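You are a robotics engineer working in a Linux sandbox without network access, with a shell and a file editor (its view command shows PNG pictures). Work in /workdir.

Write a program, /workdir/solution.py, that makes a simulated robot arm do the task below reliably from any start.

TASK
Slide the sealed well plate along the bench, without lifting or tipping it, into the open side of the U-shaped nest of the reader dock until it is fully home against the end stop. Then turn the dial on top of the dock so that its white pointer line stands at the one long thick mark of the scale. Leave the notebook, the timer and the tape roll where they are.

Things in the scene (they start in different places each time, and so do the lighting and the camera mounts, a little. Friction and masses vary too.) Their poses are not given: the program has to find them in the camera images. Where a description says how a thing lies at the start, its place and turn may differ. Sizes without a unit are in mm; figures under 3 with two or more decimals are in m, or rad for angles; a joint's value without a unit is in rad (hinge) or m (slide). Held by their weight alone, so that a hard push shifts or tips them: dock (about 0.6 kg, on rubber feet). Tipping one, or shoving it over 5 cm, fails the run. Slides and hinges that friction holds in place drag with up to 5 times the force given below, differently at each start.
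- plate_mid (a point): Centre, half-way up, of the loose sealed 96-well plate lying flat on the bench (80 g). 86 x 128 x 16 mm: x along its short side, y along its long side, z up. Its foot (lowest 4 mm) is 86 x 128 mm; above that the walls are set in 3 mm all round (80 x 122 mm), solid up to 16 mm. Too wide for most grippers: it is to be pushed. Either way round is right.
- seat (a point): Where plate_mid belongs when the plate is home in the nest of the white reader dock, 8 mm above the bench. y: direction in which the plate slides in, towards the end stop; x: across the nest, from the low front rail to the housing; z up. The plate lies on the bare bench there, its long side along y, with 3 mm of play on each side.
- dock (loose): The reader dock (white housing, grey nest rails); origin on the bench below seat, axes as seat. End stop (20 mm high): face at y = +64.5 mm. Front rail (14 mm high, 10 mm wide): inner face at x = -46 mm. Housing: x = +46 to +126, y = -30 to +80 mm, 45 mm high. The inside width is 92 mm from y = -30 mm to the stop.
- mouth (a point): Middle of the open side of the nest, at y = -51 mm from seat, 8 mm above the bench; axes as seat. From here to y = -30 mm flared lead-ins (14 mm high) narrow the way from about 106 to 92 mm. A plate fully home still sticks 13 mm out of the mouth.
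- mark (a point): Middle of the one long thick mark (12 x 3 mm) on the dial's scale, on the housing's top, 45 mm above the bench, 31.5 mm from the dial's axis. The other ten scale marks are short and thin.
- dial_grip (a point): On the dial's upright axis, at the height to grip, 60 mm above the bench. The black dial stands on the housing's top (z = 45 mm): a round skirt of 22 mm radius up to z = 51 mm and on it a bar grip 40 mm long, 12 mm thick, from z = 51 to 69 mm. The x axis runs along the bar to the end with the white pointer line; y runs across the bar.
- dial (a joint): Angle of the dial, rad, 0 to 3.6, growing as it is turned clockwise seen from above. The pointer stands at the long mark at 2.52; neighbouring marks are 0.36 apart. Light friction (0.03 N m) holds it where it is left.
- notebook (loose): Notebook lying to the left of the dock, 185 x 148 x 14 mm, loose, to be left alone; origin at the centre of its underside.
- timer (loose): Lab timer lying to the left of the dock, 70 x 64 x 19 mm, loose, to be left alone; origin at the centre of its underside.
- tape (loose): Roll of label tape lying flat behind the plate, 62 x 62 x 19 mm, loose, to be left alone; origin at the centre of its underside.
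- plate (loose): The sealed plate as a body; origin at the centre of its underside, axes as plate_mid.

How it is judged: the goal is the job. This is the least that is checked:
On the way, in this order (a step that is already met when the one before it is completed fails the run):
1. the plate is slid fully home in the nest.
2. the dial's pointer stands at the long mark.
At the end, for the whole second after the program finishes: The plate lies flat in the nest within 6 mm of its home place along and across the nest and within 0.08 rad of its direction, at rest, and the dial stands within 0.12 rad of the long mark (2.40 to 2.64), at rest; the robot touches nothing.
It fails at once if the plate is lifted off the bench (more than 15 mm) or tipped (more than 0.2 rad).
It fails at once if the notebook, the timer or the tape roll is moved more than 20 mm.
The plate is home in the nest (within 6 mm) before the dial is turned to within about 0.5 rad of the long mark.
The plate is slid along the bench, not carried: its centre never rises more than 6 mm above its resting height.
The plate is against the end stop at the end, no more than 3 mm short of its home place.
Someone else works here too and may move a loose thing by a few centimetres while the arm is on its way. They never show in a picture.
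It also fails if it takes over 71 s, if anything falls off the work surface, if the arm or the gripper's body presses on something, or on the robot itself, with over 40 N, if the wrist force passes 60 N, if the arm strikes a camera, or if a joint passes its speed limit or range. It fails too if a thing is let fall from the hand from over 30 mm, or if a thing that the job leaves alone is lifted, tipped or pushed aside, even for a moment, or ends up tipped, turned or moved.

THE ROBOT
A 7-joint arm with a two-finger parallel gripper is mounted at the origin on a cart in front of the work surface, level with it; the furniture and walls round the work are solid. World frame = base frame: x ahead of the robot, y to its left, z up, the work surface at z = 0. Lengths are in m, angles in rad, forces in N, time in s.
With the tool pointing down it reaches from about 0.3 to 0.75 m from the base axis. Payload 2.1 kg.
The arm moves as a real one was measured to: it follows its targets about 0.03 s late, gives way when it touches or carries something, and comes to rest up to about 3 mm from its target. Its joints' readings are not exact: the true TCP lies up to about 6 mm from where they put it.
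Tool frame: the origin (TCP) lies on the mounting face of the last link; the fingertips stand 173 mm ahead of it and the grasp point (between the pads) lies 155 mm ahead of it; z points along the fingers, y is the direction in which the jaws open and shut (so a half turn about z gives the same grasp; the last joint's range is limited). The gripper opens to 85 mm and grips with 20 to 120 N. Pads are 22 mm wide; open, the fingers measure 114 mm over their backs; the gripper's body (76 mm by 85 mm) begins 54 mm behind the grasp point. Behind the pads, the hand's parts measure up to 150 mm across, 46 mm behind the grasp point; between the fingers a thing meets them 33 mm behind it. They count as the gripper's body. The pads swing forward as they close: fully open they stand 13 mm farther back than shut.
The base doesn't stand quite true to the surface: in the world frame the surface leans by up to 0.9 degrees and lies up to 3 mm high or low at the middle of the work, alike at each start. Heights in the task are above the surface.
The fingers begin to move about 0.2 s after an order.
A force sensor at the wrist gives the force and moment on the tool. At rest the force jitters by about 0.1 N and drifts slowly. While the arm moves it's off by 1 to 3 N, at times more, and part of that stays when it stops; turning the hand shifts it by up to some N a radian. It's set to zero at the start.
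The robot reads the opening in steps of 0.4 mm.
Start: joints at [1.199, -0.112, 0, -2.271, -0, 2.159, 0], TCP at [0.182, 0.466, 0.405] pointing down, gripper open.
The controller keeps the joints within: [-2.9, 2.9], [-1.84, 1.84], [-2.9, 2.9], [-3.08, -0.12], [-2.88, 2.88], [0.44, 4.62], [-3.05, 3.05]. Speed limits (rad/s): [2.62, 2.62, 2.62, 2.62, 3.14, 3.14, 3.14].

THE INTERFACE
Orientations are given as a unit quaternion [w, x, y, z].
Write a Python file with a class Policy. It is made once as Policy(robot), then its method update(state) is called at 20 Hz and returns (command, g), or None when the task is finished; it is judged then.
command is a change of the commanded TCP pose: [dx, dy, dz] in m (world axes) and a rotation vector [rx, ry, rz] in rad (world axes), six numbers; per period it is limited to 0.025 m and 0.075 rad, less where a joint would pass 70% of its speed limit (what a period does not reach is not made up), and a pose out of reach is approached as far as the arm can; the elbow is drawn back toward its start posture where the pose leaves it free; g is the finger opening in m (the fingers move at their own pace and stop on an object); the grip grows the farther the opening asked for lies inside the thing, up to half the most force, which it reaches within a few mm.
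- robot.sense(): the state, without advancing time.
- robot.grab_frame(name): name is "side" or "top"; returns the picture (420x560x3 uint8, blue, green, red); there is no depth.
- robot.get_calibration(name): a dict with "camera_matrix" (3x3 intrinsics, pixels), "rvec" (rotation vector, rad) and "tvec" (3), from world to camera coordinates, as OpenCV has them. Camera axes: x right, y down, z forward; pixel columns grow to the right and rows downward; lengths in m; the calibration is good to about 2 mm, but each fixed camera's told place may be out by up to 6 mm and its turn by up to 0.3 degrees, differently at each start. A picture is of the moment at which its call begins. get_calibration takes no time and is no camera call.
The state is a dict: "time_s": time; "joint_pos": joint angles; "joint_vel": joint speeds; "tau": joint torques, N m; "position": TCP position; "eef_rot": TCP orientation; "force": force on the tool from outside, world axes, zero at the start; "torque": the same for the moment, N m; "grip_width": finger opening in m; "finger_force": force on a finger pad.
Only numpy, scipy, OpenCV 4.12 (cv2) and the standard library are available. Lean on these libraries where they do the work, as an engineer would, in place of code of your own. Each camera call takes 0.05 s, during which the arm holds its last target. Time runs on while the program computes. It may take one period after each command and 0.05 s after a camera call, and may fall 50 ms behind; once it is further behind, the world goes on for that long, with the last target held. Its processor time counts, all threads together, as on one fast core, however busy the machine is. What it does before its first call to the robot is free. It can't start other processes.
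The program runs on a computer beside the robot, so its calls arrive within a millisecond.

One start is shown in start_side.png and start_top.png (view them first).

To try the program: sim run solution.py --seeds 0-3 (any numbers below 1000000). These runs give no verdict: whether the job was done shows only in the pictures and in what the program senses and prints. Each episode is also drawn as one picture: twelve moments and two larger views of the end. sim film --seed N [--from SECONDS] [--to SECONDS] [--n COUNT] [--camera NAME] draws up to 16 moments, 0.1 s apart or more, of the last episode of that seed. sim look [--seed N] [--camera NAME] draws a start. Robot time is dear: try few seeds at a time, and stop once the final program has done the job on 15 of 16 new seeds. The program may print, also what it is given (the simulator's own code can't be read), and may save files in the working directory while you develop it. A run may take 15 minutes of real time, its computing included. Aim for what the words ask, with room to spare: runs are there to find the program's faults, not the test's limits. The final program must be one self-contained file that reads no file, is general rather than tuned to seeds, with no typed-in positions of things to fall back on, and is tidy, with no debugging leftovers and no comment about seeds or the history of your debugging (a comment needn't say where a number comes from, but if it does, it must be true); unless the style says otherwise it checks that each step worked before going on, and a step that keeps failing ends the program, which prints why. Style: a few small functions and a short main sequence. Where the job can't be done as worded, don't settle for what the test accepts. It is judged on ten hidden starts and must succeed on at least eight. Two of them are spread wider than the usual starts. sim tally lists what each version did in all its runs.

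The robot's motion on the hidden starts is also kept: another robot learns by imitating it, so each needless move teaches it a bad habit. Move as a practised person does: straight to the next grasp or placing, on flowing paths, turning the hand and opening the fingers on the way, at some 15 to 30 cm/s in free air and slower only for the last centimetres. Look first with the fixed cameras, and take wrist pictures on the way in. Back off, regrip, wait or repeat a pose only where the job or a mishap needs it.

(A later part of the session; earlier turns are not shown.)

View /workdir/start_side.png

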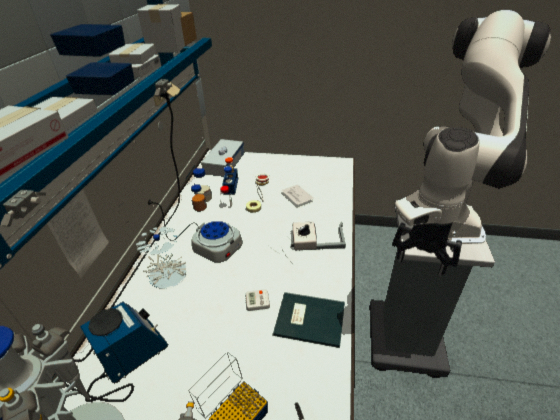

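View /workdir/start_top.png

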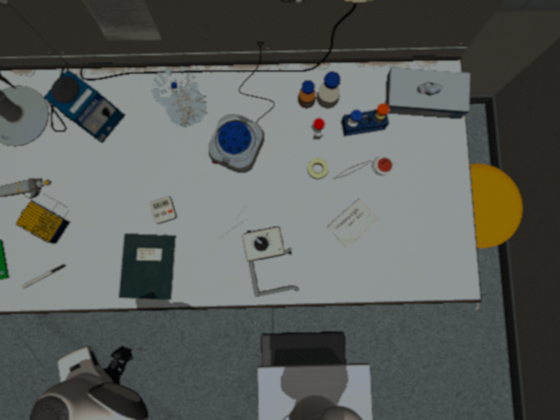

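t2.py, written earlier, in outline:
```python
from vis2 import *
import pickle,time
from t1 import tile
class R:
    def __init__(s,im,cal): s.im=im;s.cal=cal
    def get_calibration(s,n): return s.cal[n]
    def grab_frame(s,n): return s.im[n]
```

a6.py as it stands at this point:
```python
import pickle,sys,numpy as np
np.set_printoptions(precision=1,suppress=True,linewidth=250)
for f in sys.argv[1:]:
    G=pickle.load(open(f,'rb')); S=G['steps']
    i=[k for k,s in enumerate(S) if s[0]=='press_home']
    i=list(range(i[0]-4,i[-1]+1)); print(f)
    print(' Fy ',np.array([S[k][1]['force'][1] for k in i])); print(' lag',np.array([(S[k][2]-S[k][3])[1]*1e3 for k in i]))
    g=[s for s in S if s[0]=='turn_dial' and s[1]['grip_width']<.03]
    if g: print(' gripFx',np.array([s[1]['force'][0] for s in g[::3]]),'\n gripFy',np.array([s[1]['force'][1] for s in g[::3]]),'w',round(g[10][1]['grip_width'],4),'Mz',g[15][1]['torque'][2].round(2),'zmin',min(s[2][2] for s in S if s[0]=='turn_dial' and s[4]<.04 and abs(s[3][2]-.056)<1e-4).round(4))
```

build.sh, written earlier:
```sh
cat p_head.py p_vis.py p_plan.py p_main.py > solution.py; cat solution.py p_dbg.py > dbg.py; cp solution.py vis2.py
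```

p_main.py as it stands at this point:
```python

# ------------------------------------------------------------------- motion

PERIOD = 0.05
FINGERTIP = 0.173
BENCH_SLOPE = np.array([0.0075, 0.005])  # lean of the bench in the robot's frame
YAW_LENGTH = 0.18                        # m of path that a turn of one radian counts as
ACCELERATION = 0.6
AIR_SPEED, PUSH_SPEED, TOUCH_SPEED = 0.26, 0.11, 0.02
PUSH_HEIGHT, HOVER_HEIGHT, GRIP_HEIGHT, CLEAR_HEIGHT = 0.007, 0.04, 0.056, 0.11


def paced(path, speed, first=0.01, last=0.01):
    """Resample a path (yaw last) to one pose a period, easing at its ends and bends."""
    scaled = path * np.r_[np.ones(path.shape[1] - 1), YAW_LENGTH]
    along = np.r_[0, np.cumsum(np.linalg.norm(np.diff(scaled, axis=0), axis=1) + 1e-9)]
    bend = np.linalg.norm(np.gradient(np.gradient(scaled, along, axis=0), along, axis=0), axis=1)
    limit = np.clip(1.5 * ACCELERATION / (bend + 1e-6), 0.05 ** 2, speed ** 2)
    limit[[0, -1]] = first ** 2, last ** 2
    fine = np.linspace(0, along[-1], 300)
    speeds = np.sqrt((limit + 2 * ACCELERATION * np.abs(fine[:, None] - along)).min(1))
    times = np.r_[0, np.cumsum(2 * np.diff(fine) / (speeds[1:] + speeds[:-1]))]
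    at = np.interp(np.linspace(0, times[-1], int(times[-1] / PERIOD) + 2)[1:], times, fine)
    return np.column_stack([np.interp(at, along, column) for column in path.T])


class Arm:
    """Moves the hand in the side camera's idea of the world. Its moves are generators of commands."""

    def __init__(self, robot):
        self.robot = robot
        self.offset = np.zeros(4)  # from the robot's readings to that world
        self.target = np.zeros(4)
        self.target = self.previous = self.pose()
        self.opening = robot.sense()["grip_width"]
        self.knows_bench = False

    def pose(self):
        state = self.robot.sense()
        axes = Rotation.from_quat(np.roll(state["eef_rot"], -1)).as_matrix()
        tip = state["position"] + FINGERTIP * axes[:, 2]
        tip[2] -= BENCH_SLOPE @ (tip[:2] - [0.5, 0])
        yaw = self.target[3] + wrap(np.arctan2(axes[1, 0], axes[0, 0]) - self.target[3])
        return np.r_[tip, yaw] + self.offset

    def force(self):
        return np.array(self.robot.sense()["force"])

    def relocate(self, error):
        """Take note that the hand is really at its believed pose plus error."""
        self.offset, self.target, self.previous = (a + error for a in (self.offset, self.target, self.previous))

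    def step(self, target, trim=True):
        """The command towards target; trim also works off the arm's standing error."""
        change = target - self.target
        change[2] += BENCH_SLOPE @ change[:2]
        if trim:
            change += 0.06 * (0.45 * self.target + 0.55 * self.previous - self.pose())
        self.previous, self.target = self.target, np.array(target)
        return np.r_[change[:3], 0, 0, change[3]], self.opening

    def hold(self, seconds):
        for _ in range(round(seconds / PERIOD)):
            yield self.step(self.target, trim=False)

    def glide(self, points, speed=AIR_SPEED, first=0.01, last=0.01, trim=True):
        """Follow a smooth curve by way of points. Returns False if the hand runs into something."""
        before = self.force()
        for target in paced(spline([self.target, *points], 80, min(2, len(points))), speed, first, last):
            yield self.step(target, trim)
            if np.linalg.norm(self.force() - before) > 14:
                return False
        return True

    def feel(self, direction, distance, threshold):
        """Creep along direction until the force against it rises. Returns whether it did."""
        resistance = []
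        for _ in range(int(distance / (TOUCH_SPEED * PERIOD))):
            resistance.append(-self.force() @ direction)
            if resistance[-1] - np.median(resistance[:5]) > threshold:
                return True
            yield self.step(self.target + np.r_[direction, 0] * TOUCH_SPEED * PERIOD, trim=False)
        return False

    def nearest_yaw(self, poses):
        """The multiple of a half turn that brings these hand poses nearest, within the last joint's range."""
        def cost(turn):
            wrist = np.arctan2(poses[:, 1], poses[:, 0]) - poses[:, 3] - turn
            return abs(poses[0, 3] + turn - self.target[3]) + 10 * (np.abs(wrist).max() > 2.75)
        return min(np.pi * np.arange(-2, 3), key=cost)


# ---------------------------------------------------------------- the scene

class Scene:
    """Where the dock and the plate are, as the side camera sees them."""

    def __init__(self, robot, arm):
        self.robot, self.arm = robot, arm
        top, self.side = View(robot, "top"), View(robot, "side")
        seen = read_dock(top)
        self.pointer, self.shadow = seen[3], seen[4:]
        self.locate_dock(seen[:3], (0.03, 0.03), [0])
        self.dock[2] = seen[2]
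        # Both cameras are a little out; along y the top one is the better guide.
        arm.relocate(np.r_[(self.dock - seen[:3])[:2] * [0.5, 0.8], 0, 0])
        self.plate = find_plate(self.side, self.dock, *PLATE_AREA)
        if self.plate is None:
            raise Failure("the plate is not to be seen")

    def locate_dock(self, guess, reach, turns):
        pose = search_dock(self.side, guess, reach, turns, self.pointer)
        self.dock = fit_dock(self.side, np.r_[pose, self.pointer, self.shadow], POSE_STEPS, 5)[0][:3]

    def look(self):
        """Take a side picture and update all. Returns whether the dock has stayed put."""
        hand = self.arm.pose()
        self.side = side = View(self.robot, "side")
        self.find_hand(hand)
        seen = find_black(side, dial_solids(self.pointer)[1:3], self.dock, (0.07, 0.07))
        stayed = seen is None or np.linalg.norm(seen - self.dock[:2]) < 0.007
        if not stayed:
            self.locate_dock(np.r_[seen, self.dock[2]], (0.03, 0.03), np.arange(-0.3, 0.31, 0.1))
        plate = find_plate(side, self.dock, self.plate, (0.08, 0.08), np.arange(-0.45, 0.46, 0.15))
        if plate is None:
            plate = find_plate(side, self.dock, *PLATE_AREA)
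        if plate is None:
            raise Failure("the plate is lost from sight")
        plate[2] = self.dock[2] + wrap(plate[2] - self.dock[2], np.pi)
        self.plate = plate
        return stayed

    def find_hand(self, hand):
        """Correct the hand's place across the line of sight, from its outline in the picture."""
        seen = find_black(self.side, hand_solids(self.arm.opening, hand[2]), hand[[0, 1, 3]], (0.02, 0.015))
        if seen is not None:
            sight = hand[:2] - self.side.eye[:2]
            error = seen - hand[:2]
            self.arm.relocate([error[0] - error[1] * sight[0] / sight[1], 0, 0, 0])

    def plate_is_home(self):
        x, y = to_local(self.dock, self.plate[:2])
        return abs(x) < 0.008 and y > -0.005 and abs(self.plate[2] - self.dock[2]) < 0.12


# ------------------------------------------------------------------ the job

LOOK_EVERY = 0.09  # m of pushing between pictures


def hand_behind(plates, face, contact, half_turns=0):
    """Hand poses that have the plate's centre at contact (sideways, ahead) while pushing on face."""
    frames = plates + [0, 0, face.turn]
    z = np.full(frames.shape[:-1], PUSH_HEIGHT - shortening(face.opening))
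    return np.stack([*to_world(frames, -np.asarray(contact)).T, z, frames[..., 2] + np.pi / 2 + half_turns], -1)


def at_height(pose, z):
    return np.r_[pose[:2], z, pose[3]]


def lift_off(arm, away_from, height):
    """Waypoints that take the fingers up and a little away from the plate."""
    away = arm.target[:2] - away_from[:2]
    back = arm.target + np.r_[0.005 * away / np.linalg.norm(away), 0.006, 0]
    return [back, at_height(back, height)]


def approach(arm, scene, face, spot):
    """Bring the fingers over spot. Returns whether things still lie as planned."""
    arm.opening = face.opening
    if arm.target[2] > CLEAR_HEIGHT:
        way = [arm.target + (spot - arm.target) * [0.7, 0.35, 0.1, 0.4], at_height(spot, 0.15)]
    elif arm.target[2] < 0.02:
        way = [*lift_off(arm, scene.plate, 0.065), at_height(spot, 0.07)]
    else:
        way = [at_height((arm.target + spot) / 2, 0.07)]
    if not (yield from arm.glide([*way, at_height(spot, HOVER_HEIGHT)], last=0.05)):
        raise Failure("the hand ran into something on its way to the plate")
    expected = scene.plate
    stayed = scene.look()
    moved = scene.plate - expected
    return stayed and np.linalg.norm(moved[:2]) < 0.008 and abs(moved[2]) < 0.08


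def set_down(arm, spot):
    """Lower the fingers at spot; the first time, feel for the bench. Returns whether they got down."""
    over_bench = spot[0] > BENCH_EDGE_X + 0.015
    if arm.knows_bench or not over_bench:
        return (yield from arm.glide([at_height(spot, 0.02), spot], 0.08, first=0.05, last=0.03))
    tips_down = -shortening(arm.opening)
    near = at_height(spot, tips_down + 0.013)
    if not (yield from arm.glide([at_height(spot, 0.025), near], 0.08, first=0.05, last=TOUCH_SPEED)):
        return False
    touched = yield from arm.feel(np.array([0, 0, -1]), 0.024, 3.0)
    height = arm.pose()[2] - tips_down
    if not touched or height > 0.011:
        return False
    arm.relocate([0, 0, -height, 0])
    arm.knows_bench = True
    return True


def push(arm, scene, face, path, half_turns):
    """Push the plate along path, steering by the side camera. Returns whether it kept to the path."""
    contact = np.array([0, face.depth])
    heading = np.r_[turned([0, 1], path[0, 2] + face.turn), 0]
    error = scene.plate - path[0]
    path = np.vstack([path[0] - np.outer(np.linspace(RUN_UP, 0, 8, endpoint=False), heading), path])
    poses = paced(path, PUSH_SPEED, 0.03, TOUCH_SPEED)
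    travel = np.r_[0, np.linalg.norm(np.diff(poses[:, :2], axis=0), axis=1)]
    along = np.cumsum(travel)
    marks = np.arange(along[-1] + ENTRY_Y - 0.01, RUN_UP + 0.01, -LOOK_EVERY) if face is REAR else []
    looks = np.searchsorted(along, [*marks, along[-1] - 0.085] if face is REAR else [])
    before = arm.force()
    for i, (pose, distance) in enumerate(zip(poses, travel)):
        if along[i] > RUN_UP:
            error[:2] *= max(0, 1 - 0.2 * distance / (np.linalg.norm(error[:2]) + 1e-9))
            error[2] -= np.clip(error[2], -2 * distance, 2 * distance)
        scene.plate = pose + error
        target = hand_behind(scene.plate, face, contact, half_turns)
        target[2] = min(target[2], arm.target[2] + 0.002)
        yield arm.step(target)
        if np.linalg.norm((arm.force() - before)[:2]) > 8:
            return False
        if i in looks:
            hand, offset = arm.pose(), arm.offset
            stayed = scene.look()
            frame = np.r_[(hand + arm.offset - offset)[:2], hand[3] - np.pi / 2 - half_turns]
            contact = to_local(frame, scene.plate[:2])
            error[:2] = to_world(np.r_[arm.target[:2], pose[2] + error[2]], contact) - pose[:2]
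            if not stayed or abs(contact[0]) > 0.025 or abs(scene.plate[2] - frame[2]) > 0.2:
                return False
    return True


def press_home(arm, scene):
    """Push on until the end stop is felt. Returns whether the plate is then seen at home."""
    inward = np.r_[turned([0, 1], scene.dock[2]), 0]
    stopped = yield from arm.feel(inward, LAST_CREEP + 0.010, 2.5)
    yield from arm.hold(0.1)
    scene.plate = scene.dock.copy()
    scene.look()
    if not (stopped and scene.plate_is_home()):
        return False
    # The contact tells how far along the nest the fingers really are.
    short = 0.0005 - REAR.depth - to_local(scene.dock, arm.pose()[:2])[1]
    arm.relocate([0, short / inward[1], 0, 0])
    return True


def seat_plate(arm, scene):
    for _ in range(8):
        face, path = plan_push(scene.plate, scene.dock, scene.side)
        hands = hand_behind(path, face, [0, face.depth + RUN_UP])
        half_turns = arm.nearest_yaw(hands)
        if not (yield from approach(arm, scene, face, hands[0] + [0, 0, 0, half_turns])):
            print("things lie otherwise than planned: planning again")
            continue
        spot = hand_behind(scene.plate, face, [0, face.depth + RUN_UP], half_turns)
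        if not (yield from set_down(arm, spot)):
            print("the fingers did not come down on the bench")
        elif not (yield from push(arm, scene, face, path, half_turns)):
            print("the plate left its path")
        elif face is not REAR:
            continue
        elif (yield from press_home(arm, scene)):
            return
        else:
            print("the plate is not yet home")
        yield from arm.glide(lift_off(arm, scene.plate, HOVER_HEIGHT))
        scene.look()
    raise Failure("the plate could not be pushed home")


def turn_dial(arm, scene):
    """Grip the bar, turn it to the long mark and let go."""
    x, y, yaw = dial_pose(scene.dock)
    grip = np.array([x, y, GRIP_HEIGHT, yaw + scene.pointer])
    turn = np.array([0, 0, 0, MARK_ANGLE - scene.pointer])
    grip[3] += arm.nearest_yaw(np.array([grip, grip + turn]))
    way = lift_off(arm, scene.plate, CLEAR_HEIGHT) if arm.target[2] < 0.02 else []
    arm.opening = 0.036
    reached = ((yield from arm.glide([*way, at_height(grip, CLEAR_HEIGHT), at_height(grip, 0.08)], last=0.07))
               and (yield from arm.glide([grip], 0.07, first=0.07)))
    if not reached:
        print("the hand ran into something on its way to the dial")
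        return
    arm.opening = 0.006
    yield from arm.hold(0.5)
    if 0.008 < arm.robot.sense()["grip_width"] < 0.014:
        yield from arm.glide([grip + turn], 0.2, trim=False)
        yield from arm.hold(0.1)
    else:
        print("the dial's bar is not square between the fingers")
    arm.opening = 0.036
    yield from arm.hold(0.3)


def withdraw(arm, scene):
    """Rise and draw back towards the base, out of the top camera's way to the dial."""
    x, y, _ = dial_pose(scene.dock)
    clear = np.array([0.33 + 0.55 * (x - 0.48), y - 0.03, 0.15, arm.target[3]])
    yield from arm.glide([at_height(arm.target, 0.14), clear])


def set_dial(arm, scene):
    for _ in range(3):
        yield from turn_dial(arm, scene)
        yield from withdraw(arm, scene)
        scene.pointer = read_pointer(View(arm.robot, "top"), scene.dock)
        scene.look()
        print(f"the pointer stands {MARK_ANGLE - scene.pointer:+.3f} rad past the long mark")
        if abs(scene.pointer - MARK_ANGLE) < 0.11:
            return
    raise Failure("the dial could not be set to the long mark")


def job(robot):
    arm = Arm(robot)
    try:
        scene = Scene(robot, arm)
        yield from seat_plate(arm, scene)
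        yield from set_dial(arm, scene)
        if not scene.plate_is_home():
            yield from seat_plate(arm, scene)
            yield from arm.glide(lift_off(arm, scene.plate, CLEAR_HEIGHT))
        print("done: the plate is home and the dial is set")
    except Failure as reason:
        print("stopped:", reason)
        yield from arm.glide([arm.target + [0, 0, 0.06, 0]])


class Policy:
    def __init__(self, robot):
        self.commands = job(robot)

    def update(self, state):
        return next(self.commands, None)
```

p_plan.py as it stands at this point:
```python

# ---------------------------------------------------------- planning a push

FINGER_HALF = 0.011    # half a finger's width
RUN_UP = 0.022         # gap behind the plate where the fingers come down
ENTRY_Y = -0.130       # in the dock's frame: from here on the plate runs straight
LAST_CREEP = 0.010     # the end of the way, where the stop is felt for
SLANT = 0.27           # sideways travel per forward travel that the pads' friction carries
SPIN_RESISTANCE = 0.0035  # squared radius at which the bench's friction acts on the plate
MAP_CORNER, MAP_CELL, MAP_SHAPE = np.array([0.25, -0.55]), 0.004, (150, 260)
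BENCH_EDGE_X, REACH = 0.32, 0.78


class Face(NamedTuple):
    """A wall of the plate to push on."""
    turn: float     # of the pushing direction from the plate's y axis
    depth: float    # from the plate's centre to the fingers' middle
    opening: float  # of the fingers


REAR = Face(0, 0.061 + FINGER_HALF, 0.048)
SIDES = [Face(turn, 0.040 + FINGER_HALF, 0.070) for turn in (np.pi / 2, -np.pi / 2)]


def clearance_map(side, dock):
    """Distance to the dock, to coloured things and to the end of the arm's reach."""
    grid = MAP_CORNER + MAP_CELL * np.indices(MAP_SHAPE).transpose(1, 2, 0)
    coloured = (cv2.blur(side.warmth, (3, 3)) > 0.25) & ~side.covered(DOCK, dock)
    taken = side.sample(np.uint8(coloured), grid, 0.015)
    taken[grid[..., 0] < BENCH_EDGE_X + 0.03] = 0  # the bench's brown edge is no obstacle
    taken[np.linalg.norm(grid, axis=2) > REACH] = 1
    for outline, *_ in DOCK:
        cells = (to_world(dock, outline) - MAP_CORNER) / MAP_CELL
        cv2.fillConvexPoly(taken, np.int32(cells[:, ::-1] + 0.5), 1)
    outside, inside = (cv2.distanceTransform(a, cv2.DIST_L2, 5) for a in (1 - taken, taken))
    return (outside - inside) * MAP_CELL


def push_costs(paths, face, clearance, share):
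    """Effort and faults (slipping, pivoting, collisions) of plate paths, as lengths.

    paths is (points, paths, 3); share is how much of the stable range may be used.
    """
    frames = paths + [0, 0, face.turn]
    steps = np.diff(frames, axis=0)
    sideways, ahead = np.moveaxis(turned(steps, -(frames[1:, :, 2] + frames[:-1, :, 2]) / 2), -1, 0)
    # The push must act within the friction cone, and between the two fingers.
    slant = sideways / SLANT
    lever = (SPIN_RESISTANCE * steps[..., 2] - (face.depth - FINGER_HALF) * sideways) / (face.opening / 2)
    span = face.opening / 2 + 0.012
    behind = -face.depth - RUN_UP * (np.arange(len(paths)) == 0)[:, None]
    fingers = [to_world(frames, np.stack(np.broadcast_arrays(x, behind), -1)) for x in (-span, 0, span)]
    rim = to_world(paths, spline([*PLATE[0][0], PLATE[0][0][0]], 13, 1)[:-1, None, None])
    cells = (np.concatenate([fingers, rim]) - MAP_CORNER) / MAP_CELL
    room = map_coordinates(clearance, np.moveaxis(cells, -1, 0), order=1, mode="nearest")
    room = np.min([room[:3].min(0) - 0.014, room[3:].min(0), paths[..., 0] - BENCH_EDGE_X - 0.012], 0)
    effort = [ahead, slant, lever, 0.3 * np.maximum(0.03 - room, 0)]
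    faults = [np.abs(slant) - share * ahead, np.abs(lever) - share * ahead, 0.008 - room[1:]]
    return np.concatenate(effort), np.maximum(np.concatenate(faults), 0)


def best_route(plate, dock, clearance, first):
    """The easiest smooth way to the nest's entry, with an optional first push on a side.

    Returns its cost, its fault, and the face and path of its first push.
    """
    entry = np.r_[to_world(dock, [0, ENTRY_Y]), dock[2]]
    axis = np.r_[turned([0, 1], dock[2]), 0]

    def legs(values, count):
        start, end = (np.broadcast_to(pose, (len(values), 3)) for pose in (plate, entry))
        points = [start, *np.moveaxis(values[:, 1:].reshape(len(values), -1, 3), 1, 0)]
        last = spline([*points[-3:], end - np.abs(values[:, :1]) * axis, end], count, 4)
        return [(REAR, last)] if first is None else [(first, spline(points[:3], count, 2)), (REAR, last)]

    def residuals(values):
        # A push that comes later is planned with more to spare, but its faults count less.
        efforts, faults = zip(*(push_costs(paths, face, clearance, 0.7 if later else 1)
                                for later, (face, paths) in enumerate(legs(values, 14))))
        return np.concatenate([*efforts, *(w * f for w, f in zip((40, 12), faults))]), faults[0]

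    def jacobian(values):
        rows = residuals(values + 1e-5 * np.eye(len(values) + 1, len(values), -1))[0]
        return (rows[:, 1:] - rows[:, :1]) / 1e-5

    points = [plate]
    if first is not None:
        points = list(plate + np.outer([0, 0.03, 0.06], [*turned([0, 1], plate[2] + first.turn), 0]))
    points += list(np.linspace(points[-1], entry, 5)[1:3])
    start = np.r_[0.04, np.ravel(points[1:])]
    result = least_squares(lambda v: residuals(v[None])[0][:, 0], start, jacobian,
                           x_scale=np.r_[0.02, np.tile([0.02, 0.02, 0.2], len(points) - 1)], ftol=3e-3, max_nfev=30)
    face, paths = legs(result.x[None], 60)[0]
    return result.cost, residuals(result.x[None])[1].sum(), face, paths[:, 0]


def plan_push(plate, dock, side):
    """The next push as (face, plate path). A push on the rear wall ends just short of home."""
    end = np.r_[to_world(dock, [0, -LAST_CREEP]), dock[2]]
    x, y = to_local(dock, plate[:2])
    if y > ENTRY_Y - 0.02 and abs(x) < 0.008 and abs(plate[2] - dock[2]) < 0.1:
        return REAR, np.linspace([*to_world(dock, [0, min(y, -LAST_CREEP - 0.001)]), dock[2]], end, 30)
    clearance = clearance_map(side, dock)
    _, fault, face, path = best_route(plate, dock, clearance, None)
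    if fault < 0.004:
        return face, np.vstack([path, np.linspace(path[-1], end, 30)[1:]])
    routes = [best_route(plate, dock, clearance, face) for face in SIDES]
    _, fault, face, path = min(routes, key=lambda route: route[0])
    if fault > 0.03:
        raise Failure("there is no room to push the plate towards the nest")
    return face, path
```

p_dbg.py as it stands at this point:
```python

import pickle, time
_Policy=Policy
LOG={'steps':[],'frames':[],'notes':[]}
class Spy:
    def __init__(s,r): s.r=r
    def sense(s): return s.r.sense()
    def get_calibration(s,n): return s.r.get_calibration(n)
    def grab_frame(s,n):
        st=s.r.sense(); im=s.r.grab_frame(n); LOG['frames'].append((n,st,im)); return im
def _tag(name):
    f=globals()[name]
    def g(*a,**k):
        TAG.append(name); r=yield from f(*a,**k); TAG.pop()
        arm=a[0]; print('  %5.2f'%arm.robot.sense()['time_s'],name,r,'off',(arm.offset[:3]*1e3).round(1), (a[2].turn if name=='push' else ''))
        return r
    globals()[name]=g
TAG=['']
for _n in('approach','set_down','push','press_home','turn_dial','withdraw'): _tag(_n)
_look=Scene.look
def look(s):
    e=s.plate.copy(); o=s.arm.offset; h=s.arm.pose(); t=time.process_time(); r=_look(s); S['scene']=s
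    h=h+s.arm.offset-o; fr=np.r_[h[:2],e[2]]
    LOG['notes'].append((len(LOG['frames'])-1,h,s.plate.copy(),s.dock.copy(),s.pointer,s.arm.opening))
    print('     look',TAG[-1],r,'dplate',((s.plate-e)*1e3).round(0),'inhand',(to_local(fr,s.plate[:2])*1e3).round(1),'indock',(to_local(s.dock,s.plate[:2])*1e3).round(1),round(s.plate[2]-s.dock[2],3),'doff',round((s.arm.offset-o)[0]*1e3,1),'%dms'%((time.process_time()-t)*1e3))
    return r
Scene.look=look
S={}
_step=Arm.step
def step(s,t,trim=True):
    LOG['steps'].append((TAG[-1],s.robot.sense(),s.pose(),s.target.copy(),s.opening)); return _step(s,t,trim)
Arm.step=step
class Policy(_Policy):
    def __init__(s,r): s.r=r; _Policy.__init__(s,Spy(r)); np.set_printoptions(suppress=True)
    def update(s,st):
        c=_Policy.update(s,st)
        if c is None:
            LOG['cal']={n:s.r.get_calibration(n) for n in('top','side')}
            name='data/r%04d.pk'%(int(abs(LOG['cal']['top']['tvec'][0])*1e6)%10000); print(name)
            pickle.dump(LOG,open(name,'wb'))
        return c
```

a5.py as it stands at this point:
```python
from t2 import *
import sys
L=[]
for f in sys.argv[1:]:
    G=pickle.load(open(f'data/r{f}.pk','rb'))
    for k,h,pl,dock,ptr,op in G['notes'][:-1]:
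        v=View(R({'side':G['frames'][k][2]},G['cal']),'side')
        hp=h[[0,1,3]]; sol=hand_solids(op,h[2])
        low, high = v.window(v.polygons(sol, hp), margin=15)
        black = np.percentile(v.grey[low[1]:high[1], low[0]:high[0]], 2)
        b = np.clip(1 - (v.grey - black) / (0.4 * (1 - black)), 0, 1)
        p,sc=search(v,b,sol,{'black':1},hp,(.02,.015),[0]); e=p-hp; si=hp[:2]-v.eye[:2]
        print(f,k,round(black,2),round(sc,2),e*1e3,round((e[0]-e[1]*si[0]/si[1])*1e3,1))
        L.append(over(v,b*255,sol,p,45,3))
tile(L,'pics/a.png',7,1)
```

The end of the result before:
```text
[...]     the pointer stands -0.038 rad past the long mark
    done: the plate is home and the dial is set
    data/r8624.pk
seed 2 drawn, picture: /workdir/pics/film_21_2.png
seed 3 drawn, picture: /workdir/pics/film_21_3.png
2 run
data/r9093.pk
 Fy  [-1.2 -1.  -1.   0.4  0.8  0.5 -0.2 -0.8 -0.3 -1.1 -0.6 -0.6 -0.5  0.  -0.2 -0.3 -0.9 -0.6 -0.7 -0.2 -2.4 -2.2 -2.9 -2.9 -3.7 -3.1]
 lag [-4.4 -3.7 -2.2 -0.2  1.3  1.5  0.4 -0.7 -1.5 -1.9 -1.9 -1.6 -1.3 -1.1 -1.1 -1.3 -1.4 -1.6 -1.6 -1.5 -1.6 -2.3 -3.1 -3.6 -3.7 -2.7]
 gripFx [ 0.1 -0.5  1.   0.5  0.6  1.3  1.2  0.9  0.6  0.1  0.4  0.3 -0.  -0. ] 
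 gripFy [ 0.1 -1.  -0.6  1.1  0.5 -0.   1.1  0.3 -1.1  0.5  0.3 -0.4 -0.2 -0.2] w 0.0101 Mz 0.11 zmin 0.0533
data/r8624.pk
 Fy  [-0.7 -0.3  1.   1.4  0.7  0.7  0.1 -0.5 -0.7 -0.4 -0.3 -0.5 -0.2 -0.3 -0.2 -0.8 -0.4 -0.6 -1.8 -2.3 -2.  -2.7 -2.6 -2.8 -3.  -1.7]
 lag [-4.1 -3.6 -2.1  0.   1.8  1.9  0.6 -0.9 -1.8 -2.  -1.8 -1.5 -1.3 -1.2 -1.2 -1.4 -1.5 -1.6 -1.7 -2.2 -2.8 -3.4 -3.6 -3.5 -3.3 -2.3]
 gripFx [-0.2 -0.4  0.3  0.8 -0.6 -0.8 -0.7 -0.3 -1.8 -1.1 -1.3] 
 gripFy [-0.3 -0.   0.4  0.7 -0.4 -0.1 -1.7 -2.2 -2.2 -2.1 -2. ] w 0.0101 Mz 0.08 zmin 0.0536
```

```bash
cd /workdir; python3 - <<'E'
s=open('p_main.py').read()
def rep(a,b):
    global s
    assert a in s,a
    s=s.replace(a,b)
def cut(a,b,new):
    global s
    i=s.index(a); j=s.index(b,i); s=s[:i]+new+s[j:]
rep("BENCH_SLOPE = np.array([0.0075, 0.005])  # lean of the bench in the robot's frame","BENCH_SLOPE = np.array([0.0075, 0.005])  # the bench in the robot's readings, found by touching it:\nBENCH_HEIGHT = -0.0002                   # its lean, and its height under the base")
rep("tip[2] -= BENCH_SLOPE @ (tip[:2] - [0.5, 0])","tip[2] -= BENCH_HEIGHT + BENCH_SLOPE @ tip[:2]")
rep("        self.knows_bench = False\n","")
rep("0.007, 0.04, 0.056, 0.11","0.007, 0.04, 0.057, 0.11")
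rep("TOUCH_SPEED","CREEP_SPEED")
cut("    def feel(","    def nearest_yaw",'''    def lower(self, pose, last):
        """Come straight down to pose. Returns False if the fingers land on something."""
        arrived = yield from self.glide([at_height(pose, pose[2] + 0.012), pose], 0.07, 0.04, last)
        return arrived and self.pose()[2] - pose[2] < 0.004

''')
cut("def at_height","def lift_off","")
rep("class Arm:",'''def at_height(pose, z):
    return np.r_[pose[:2], z, pose[3]]


class Arm:''')
rep('''    def relocate(self, error):
        """Take note that the hand is really at its believed pose plus error."""
''','''    def relocate(self, dx, dy):
        """Take note that the hand is really this far from where it was believed to be."""
        error = np.array([dx, dy, 0, 0])
''')
rep("arm.relocate(np.r_[(self.dock - seen[:3])[:2] * [0.5, 0.8], 0, 0])","arm.relocate(*(self.dock[:2] - seen[:2]) * [0.5, 0.8])")
rep("self.arm.relocate([error[0] - error[1] * sight[0] / sight[1], 0, 0, 0])","self.arm.relocate(error[0] - error[1] * sight[0] / sight[1], 0)")
rep("arm.relocate([0, short / inward[1], 0, 0])","arm.relocate(0, short / inward[1])")
cut("def set_down","def push(","")
rep("yield from set_down(arm, spot)","yield from arm.lower(spot, 0.03)")
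rep("the fingers did not come down on the bench","the fingers came down on something")
rep("        target = hand_behind(scene.plate, face, contact, half_turns)\n        target[2] = min(target[2], arm.target[2] + 0.002)\n        yield arm.step(target)\n","        yield arm.step(hand_behind(scene.plate, face, contact, half_turns))\n")
rep("way = [at_height((arm.target + spot) / 2, 0.07)]","hop = min(0.3 * np.linalg.norm((spot - arm.target)[:2]), 0.05)\n        way = [at_height((arm.target + spot) / 2, HOVER_HEIGHT + hop)]")
cut("def press_home","    # The contact tells",'''def press_home(arm, scene):
    """Creep on until the end stop is felt. Returns whether the plate is then seen at home."""
    inward = np.r_[turned([0, 1], scene.dock[2]), 0, 0]
    creep = inward * CREEP_SPEED * PERIOD
    resistance = []
    for _ in range(round((LAST_CREEP + 0.011) / (CREEP_SPEED * PERIOD))):
        resistance.append(-arm.force() @ inward[:3])
        yield arm.step(arm.target + creep, trim=False)
        if len(resistance) > 9 and np.mean(resistance[-2:]) - np.median(resistance[-7:-2]) > 1.2:
            break
    yield from arm.hold(0.1)
    scene.plate = scene.dock.copy()
    scene.look()
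    if not scene.plate_is_home():
        return False
''')
cut("    reached = (","    if not reached",'''    way += [at_height(grip, CLEAR_HEIGHT), at_height(grip, 0.078)]
    reached = (yield from arm.glide(way, last=0.04)) and (yield from arm.lower(grip, 0.01))
''')
rep('''        yield from arm.glide([grip + turn], 0.2, trim=False)
''','''        # Leaning on the dial a little keeps the light dock from turning with it.
        grip[2] -= 0.0015
        yield arm.step(grip, trim=False)
        yield from arm.glide([grip + turn], 0.2, trim=False)
''')
rep("yield from arm.hold(0.5)","yield from arm.hold(0.45)")
cut("    def locate_dock","    def find_hand",'''    def locate_dock(self, guess, reach, turns):
        pose = search_dock(self.side, guess, reach, turns, self.pointer)
        self.dock = fit_dock(self.side, np.r_[pose, self.pointer, self.shadow], POSE_STEPS, 5)[0][:3]
        self.landmark = self.find_dial()

    def find_dial(self):
        return find_black(self.side, dial_solids(self.pointer)[1:3], self.dock, (0.07, 0.07))

    def look(self):
        """Take a side picture and update all. Returns whether the dock has stayed put."""
        hand = self.arm.pose()
        self.side = View(self.robot, "side")
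        self.find_hand(hand)
        seen = self.find_dial()
        stayed = seen is None or self.landmark is None or np.linalg.norm(seen - self.landmark) < 0.007
        if not stayed:
            self.locate_dock(np.r_[seen, self.dock[2]], (0.03, 0.03), np.arange(-0.3, 0.31, 0.1))
        for area in ((self.plate, (0.08, 0.08), np.arange(-0.45, 0.46, 0.15)), PLATE_AREA):
            plate = find_plate(self.side, self.dock, *area)
            if plate is not None:
                self.plate = np.r_[plate[:2], self.dock[2] + wrap(plate[2] - self.dock[2], np.pi)]
                return stayed
        raise Failure("the plate is lost from sight")

''')
open('p_main.py','w').write(s)
s=open('p_plan.py').read(); rep("LAST_CREEP = 0.010","LAST_CREEP = 0.008"); open('p_plan.py','w').write(s)
s=open('p_dbg.py').read()
rep("'set_down',","")
rep("S={}\n","""S={}
_job=job
def job(r):
    yield from _job(r)
    arm=S['scene'].arm; TAG.append('epi'); LOG['end']=len(LOG['frames'])
    yield from arm.glide([np.r_[.28,.45,.25,arm.target[3]]],.4)
    r.grab_frame('top'); r.grab_frame('side')
""")
open('p_dbg.py','w').write(s)
E
sh build.sh
cat > ev.py <<'E'
from t2 import *
import sys
L=[]
for f in sys.argv[1:]:
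    G=pickle.load(open(f,'rb')); F=G['frames']; vw=lambda k:View(R({F[k][0]:F[k][2]},G['cal']),F[k][0])
    t0,s0,t1,s1=vw(0),vw(1),vw(-2),vw(-1); v=read_dock(t0); v=fit_dock(t0,v,POSE_STEPS+[.08]*3,5)[0]
    PL=[(o+[0,.0],a,b,m) for o,a,b,m in PLATE]
    def ft(view,x,n=6): return fit(view,view.light,np.float32(~view.covered([(box_mm(-42,42,-70,62),0,.016,'x')],x[:3])),.15,lambda q:view.polygons(DOCK+dial_solids(q[3]),q[:3],q[4:]),x,POSE_STEPS+[.08],n)[0]
    a=ft(t0,v); x=a.copy(); x[3]=MARK_ANGLE; b=ft(t1,x,10)
    q=G['notes'][-1][3]; q=ft(s1,np.r_[q,MARK_ANGLE,v[4:]])[:3]; pl=find_plate(s1,q,q,(.02,.02),[0])
    k=[i for i in range(G['end']) if F[i][0]=='top'][-1]
    print(f,'dock moved',(to_local(a[:3],b[:2])*1e3).round(1),round(b[2]-a[2],3),'ptr full',round(b[3]-MARK_ANGLE,3),'local',round(read_pointer(vw(k),v[:3])-MARK_ANGLE,3),'plate',(to_local(q,pl[:2])*1e3).round(1),round(pl[2]-q[2],3))
    X,Y=np.meshgrid(np.arange(.135,-.07,-.0005),np.arange(.09,-.08,-.0005),indexing='ij')
    im=cv2.remap(F[-2][2],t1.project(to_world(b[:3],np.stack([X,Y],-1)),.016),None,cv2.INTER_CUBIC)*(200/np.median(F[-2][2][200:280,200:330]))
    L.append(im)
tile(L,'pics/a.png',6,1)
E
sim run dbg.py --seeds 4-9 > out.txt; grep -v drawn out.txt; python3 a6.py $(grep -o 'data/r.*pk' out.txt); python3 ev.py $(grep -o 'data/r.*pk' out.txt)
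```

View /workdir/pics/a.png

```text
seed 4: ran (19.68 s, 0.18 s of it while the program computed)
  peaks (forces smoothed over 0.04 s; joint_speed as a share of its limit): {'wrist_N': 4.96, 'joint_speed': 0.37}
  printed:
         look approach True dplate [  1.   1. -15.] inhand [-68.9  -0.7] indock [  83.1 -202.5] 0.021 doff -3.2 57ms
       3.78 approach True off [ 0.7 -1.   0. ] 
       5.48 push True off [ 0.7 -1.   0. ] 1.5707963267948966
         look approach True dplate [-2. -1.  7.] inhand [ 0.3 93.3] indock [   7.8 -201.8] 0.09 doff 0.1 63ms
       7.38 approach True off [ 0.8 -1.   0. ] 
         look push True dplate [-2.  1. 18.] inhand [-3.8 74.6] indock [  -1.2 -147.1] 0.049 doff -0.2 82ms
         look push True dplate [-1. -2. 19.] inhand [-3.7 75. ] indock [ -0.3 -94.2] 0.019 doff 0.8 51ms
      10.08 push True off [ 1.4 -1.   0. ] 0
         look press_home True dplate [-0.  2. -2.] inhand [-4.3 69.9] indock [-0.8  1.9] -0.002 doff 0.1 51ms
      11.08 press_home True off [ 1.5 -4.6  0. ] 
      15.28 turn_dial None off [ 1.5 -4.6  0. ] 
      16.63 withdraw None off [ 1.5 -4.6  0. ] 
         look  True dplate [-2. -0. 39.] inhand [97.  37.3] indock [-2.3  1.4] 0.037 doff -1.3 49ms
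    the pointer stands -0.020 rad past the long mark
    done: the plate is home and the dial is set
    data/r1278.pk
seed 5: ran (16.66 s, 0.06 s of it while the program computed)
  peaks (forces smoothed over 0.04 s; joint_speed as a share of its limit): {'wrist_N': 5.51, 'joint_speed': 0.41}
  printed:
         look approach True dplate [-1.  1. 18.] inhand [ 0.3 93. ] indock [  19.7 -301.3] 0.135 doff -2.1 56ms
       3.46 approach True off [-1.3 -2.3  0. ] 
         look push True dplate [-2. -3. 41.] inhand [-3.5 71.8] indock [   9.4 -238.1] 0.176 doff 0.2 71ms
         look push True dplate [  2.  -2. 141.] inhand [-2.8 73.1] indock [   2.5 -144.3] 0.148 doff 1.3 54ms
         look push True dplate [-2. -1.  5.] inhand [-3.7 74. ] indock [ -1.8 -93. ] 0.005 doff -0.1 53ms
       7.11 push True off [ 0.1 -2.3  0. ] 0
         look press_home True dplate [-1. -0. 45.] inhand [-4.2 66.3] indock [-1.  -0.3] 0.045 doff -0.5 77ms
       8.11 press_home True off [-0.4 -7.3  0. ] 
      12.56 turn_dial None off [-0.4 -7.3  0. ] 
      13.81 withdraw None off [-0.4 -7.3  0. ] 
         look  True dplate [-1.  1.  3.] inhand [75.5 14.5] indock [-2.3  0.9] 0.048 doff -0.9 45ms
    the pointer stands -0.080 rad past the long mark
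    done: the plate is home and the dial is set
    data/r9848.pk
seed 6: ran (19.48 s, 0.13 s of it while the program computed)
  peaks (forces smoothed over 0.04 s; joint_speed as a share of its limit): {'wrist_N': 3.04, 'joint_speed': 0.47}
  printed:
         look approach True dplate [ 0.  1. -7.] inhand [ 2.4 93.1] indock [ 150.8 -351.3] -0.009 doff -3.9 96ms
       4.33 approach True off [-3.7  2.2  0. ] 
         look push True dplate [  0.  -7. -27.] inhand [-3.  68.2] indock [ 128.8 -280.7] 0.692 doff -1.6 52ms
         look push True dplate [ 3. -1.  8.] inhand [-4.6 68.9] indock [  62.7 -215.2] 0.741 doff 1.9 78ms
         look push True dplate [2. 0. 5.] inhand [-4.2 70.9] indock [   6.8 -143.8] 0.129 doff 1.1 60ms
         look push True dplate [ 0. -3. -3.] inhand [-3.8 70. ] indock [  0.4 -95.4] -0.003 doff 0.5 85ms
      10.03 push True off [-1.9  2.2  0. ] 0
         look press_home True dplate [-1.  3. 14.] inhand [-4.6 68.6] indock [-0.7  3. ] 0.014 doff 1.1 89ms
      10.88 press_home True off [-0.7 -3.7  0. ] 
      15.13 turn_dial None off [-0.7 -3.7  0. ] 
      16.38 withdraw None off [-0.7 -3.7  0. ] 
         look  True dplate [ 0. -2. -3.] inhand [84.4 10.1] indock [-0.4  1. ] 0.011 doff -1.2 49ms
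    the pointer stands -0.048 rad past the long mark
    done: the plate is home and the dial is set
    data/r8262.pk
seed 7: ran (19.21 s, 0.21 s of it while the program computed)
  peaks (forces smoothed over 0.04 s; joint_speed as a share of its limit): {'wrist_N': 4.37, 'joint_speed': 0.37}
  printed:
         look approach True dplate [ 1.  2. -0.] inhand [74.1 -0.3] indock [ -15.  -204.4] 0.659 doff -0.1 58ms
       3.31 approach True off [ 0.1 -1.   0. ] 
       4.96 push True off [ 0.1 -1.   0. ] -1.5707963267948966
         look approach True dplate [ 2.  2. -8.] inhand [ 2.6 96.1] indock [  15.9 -179.7] 0.299 doff 0.2 55ms
       6.86 approach True off [ 0.3 -1.   0. ] 
         look push True dplate [ 3.  0. 21.] inhand [ 0.5 72.1] indock [   5.2 -146.1] 0.093 doff 0.4 90ms
         look push True dplate [-0. -4. -3.] inhand [ 1.3 72.1] indock [  0.1 -94.6] -0.003 doff 0.5 76ms
       9.66 push True off [ 1.3 -1.   0. ] 0
         look press_home True dplate [-1.  3.  8.] inhand [-0.3 69.1] indock [-0.9  2.4] 0.008 doff 0.9 91ms
      10.56 press_home True off [ 2.1 -5.8  0. ] 
      14.81 turn_dial None off [ 2.1 -5.8  0. ] 
      16.21 withdraw None off [ 2.1 -5.8  0. ] 
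         look  True dplate [-0. -1.  2.] inhand [124.9  26.2] indock [-0.9  1.1] 0.01 doff -1.3 83ms
    the pointer stands -0.070 rad past the long mark
    done: the plate is home and the dial is set
    data/r6335.pk
seed 8: ran (18.7 s, 0.1 s of it while the program computed)
  peaks (forces smoothed over 0.04 s; joint_speed as a share of its limit): {'wrist_N': 6.69, 'joint_speed': 0.43}; upsets: ['plate was moved 16 mm at 3.0 s']
  printed:
         look approach True dplate [10. 18. 87.] inhand [ 12.4 111.3] indock [  -8.6 -405. ] -0.11 doff -5.5 79ms
       4.10 approach False off [-5.9 -9.9  0. ] 
    things lie otherwise than planned: planning again
         look approach True dplate [ -1.  -1. -52.] inhand [-2.7 89.1] indock [  -9.7 -405.8] -0.162 doff -0.0 84ms
       4.55 approach True off [-5.9 -9.9  0. ] 
         look push True dplate [-5. -9. 38.] inhand [-5.9 66.6] indock [  -7.6 -333.9] -0.002 doff 0.2 73ms
         look push True dplate [  1.  -2. -11.] inhand [-7.3 66.5] indock [   0.4 -236.9] -0.017 doff 1.4 48ms
         look push True dplate [ 2. -3. 74.] inhand [-6.2 65.5] indock [   1.8 -146.1] 0.074 doff 0.7 74ms
         look push True dplate [ 1. -2. 12.] inhand [-5.  66.3] indock [  0.9 -93. ] 0.012 doff -0.3 37ms
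       9.15 push True off [-4.  -9.9  0. ] 0
         look press_home True dplate [ 0.  1. 37.] inhand [-5.3 62.3] indock [0.2 1.3] 0.037 doff 0.9 46ms
      10.05 press_home True off [ -3.2 -20.5   0. ] 
      14.45 turn_dial None off [ -3.2 -20.5   0. ] 
      15.80 withdraw None off [ -3.2 -20.5   0. ] 
         look  True dplate [ -1.  -1. -28.] inhand [108.5 -23.8] indock [-1.3  0.7] 0.009 doff 1.9 77ms
    the pointer stands -0.084 rad past the long mark
    done: the plate is home and the dial is set
    data/r7146.pk
seed 9: ran (21.77 s, 0.42 s of it while the program computed)
  peaks (forces smoothed over 0.04 s; joint_speed as a share of its limit): {'wrist_N': 4.71, 'joint_speed': 0.39}; upsets: ['plate was moved 22 mm at 3.2 s']
  printed:
         look approach True dplate [-18. -12. -27.] inhand [-100.4    2.6] indock [ 100.8 -215.6] 0.531 doff 5.2 83ms
       3.88 approach False off [3.  7.1 0. ] 
    things lie otherwise than planned: planning again
         look approach True dplate [-0.  0.  8.] inhand [-72.7  -0.1] indock [ 100.3 -215.4] 0.538 doff -1.9 73ms
       4.38 approach True off [1.1 7.1 0. ] 
       6.12 push True off [1.1 7.1 0. ] 1.5707963267948966
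         look approach True dplate [ 1.  3. -4.] inhand [ 4.1 95.5] indock [  32.4 -231.8] 0.315 doff -1.1 82ms
       8.03 approach True off [0.1 7.1 0. ] 
         look push True dplate [-3.  5. 33.] inhand [-6.1 80. ] indock [  -1.1 -139.4] 0.074 doff 2.2 42ms
         look push True dplate [ 1. -6. 15.] inhand [-5.6 77.6] indock [  0.6 -97.2] 0.015 doff 0.2 79ms
      11.22 push True off [2.5 7.1 0. ] 0
         look press_home True dplate [-0.  5. -4.] inhand [-4.7 76.1] indock [0.2 5.5] -0.004 doff -0.5 90ms
      12.22 press_home True off [2.1 6.2 0. ] 
      17.43 turn_dial None off [2.1 6.2 0. ] 
      18.68 withdraw None off [2.1 6.2 0. ] 
         look  True dplate [-0. -0. 12.] inhand [ 89.7 -11.8] indock [-0.1  5.2] 0.008 doff -0.0 112ms
    the pointer stands -0.071 rad past the long mark
    done: the plate is home and the dial is set
    data/r1969.pk
6 run
data/r1278.pk
 Fy  [-1.2 -1.7 -1.4  0.2  1.5  0.8  0.3  0.3 -0.2 -0.5  0.   0.3 -0.1 -0.3 -0.2 -0.4 -0.3 -0.8 -0.4 -1.6 -2.  -1.9 -1.7]
 lag [-4.  -3.4 -2.  -0.   1.5  1.6  0.4 -0.7 -1.4 -1.7 -1.6 -1.4 -1.2 -1.1 -1.2 -1.2 -1.3 -1.4 -1.4 -1.5 -2.2 -2.9 -2.5]
data/r1278.pk dock moved [-0.2  1.3] -0.01 ptr full 0.096 local 0.005 plate [-0.8  1.2] -0.015
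data/r9848.pk dock moved [-0.3  1.8] -0.02 ptr full 0.11 local 0.072 plate [0.1 0.3] 0.006
data/r8262.pk dock moved [0.3 2.5] -0.016 ptr full 0.013 local 0.048 plate [ 0.3 -0.9] -0.003
data/r6335.pk dock moved [-0.4  1.5] -0.01 ptr full 0.067 local 0.053 plate [-0.3 -0.4] 0.004
data/r7146.pk dock moved [-0.5  2.4] -0.024 ptr full 0.112 local 0.095 plate [-1.2 -1.2] 0.001
data/r1969.pk dock moved [-0.2  1.9] -0.02 ptr full 0.064 local 0.072 plate [0.3 2.2] 0.009
Traceback (most recent call last):
  File "/workdir/a6.py", line 9, in <module>
    if g: print(' gripFx',np.array([s[1]['force'][0] for s in g[::3]]),'\n gripFy',np.array([s[1]['force'][1] for s in g[::3]]),'w',round(g[10][1]['grip_width'],4),'Mz',g[15][1]['torque'][2].round(2),'zmin',min(s[2][2] for s in S if s[0]=='turn_dial' and s[4]<.04 and abs(s[3][2]-.056)<1e-4).round(4))
                                                                                                                                                                                                               ~~~^^^^^^^^^^^^^^^^^^^^^^^^^^^^^^^^^^^^^^^^^^^^^^^^^^^^^^^^^^^^^^^^^^^^^^^^^^^^^^^^^
ValueError: min() iterable argument is empty
```

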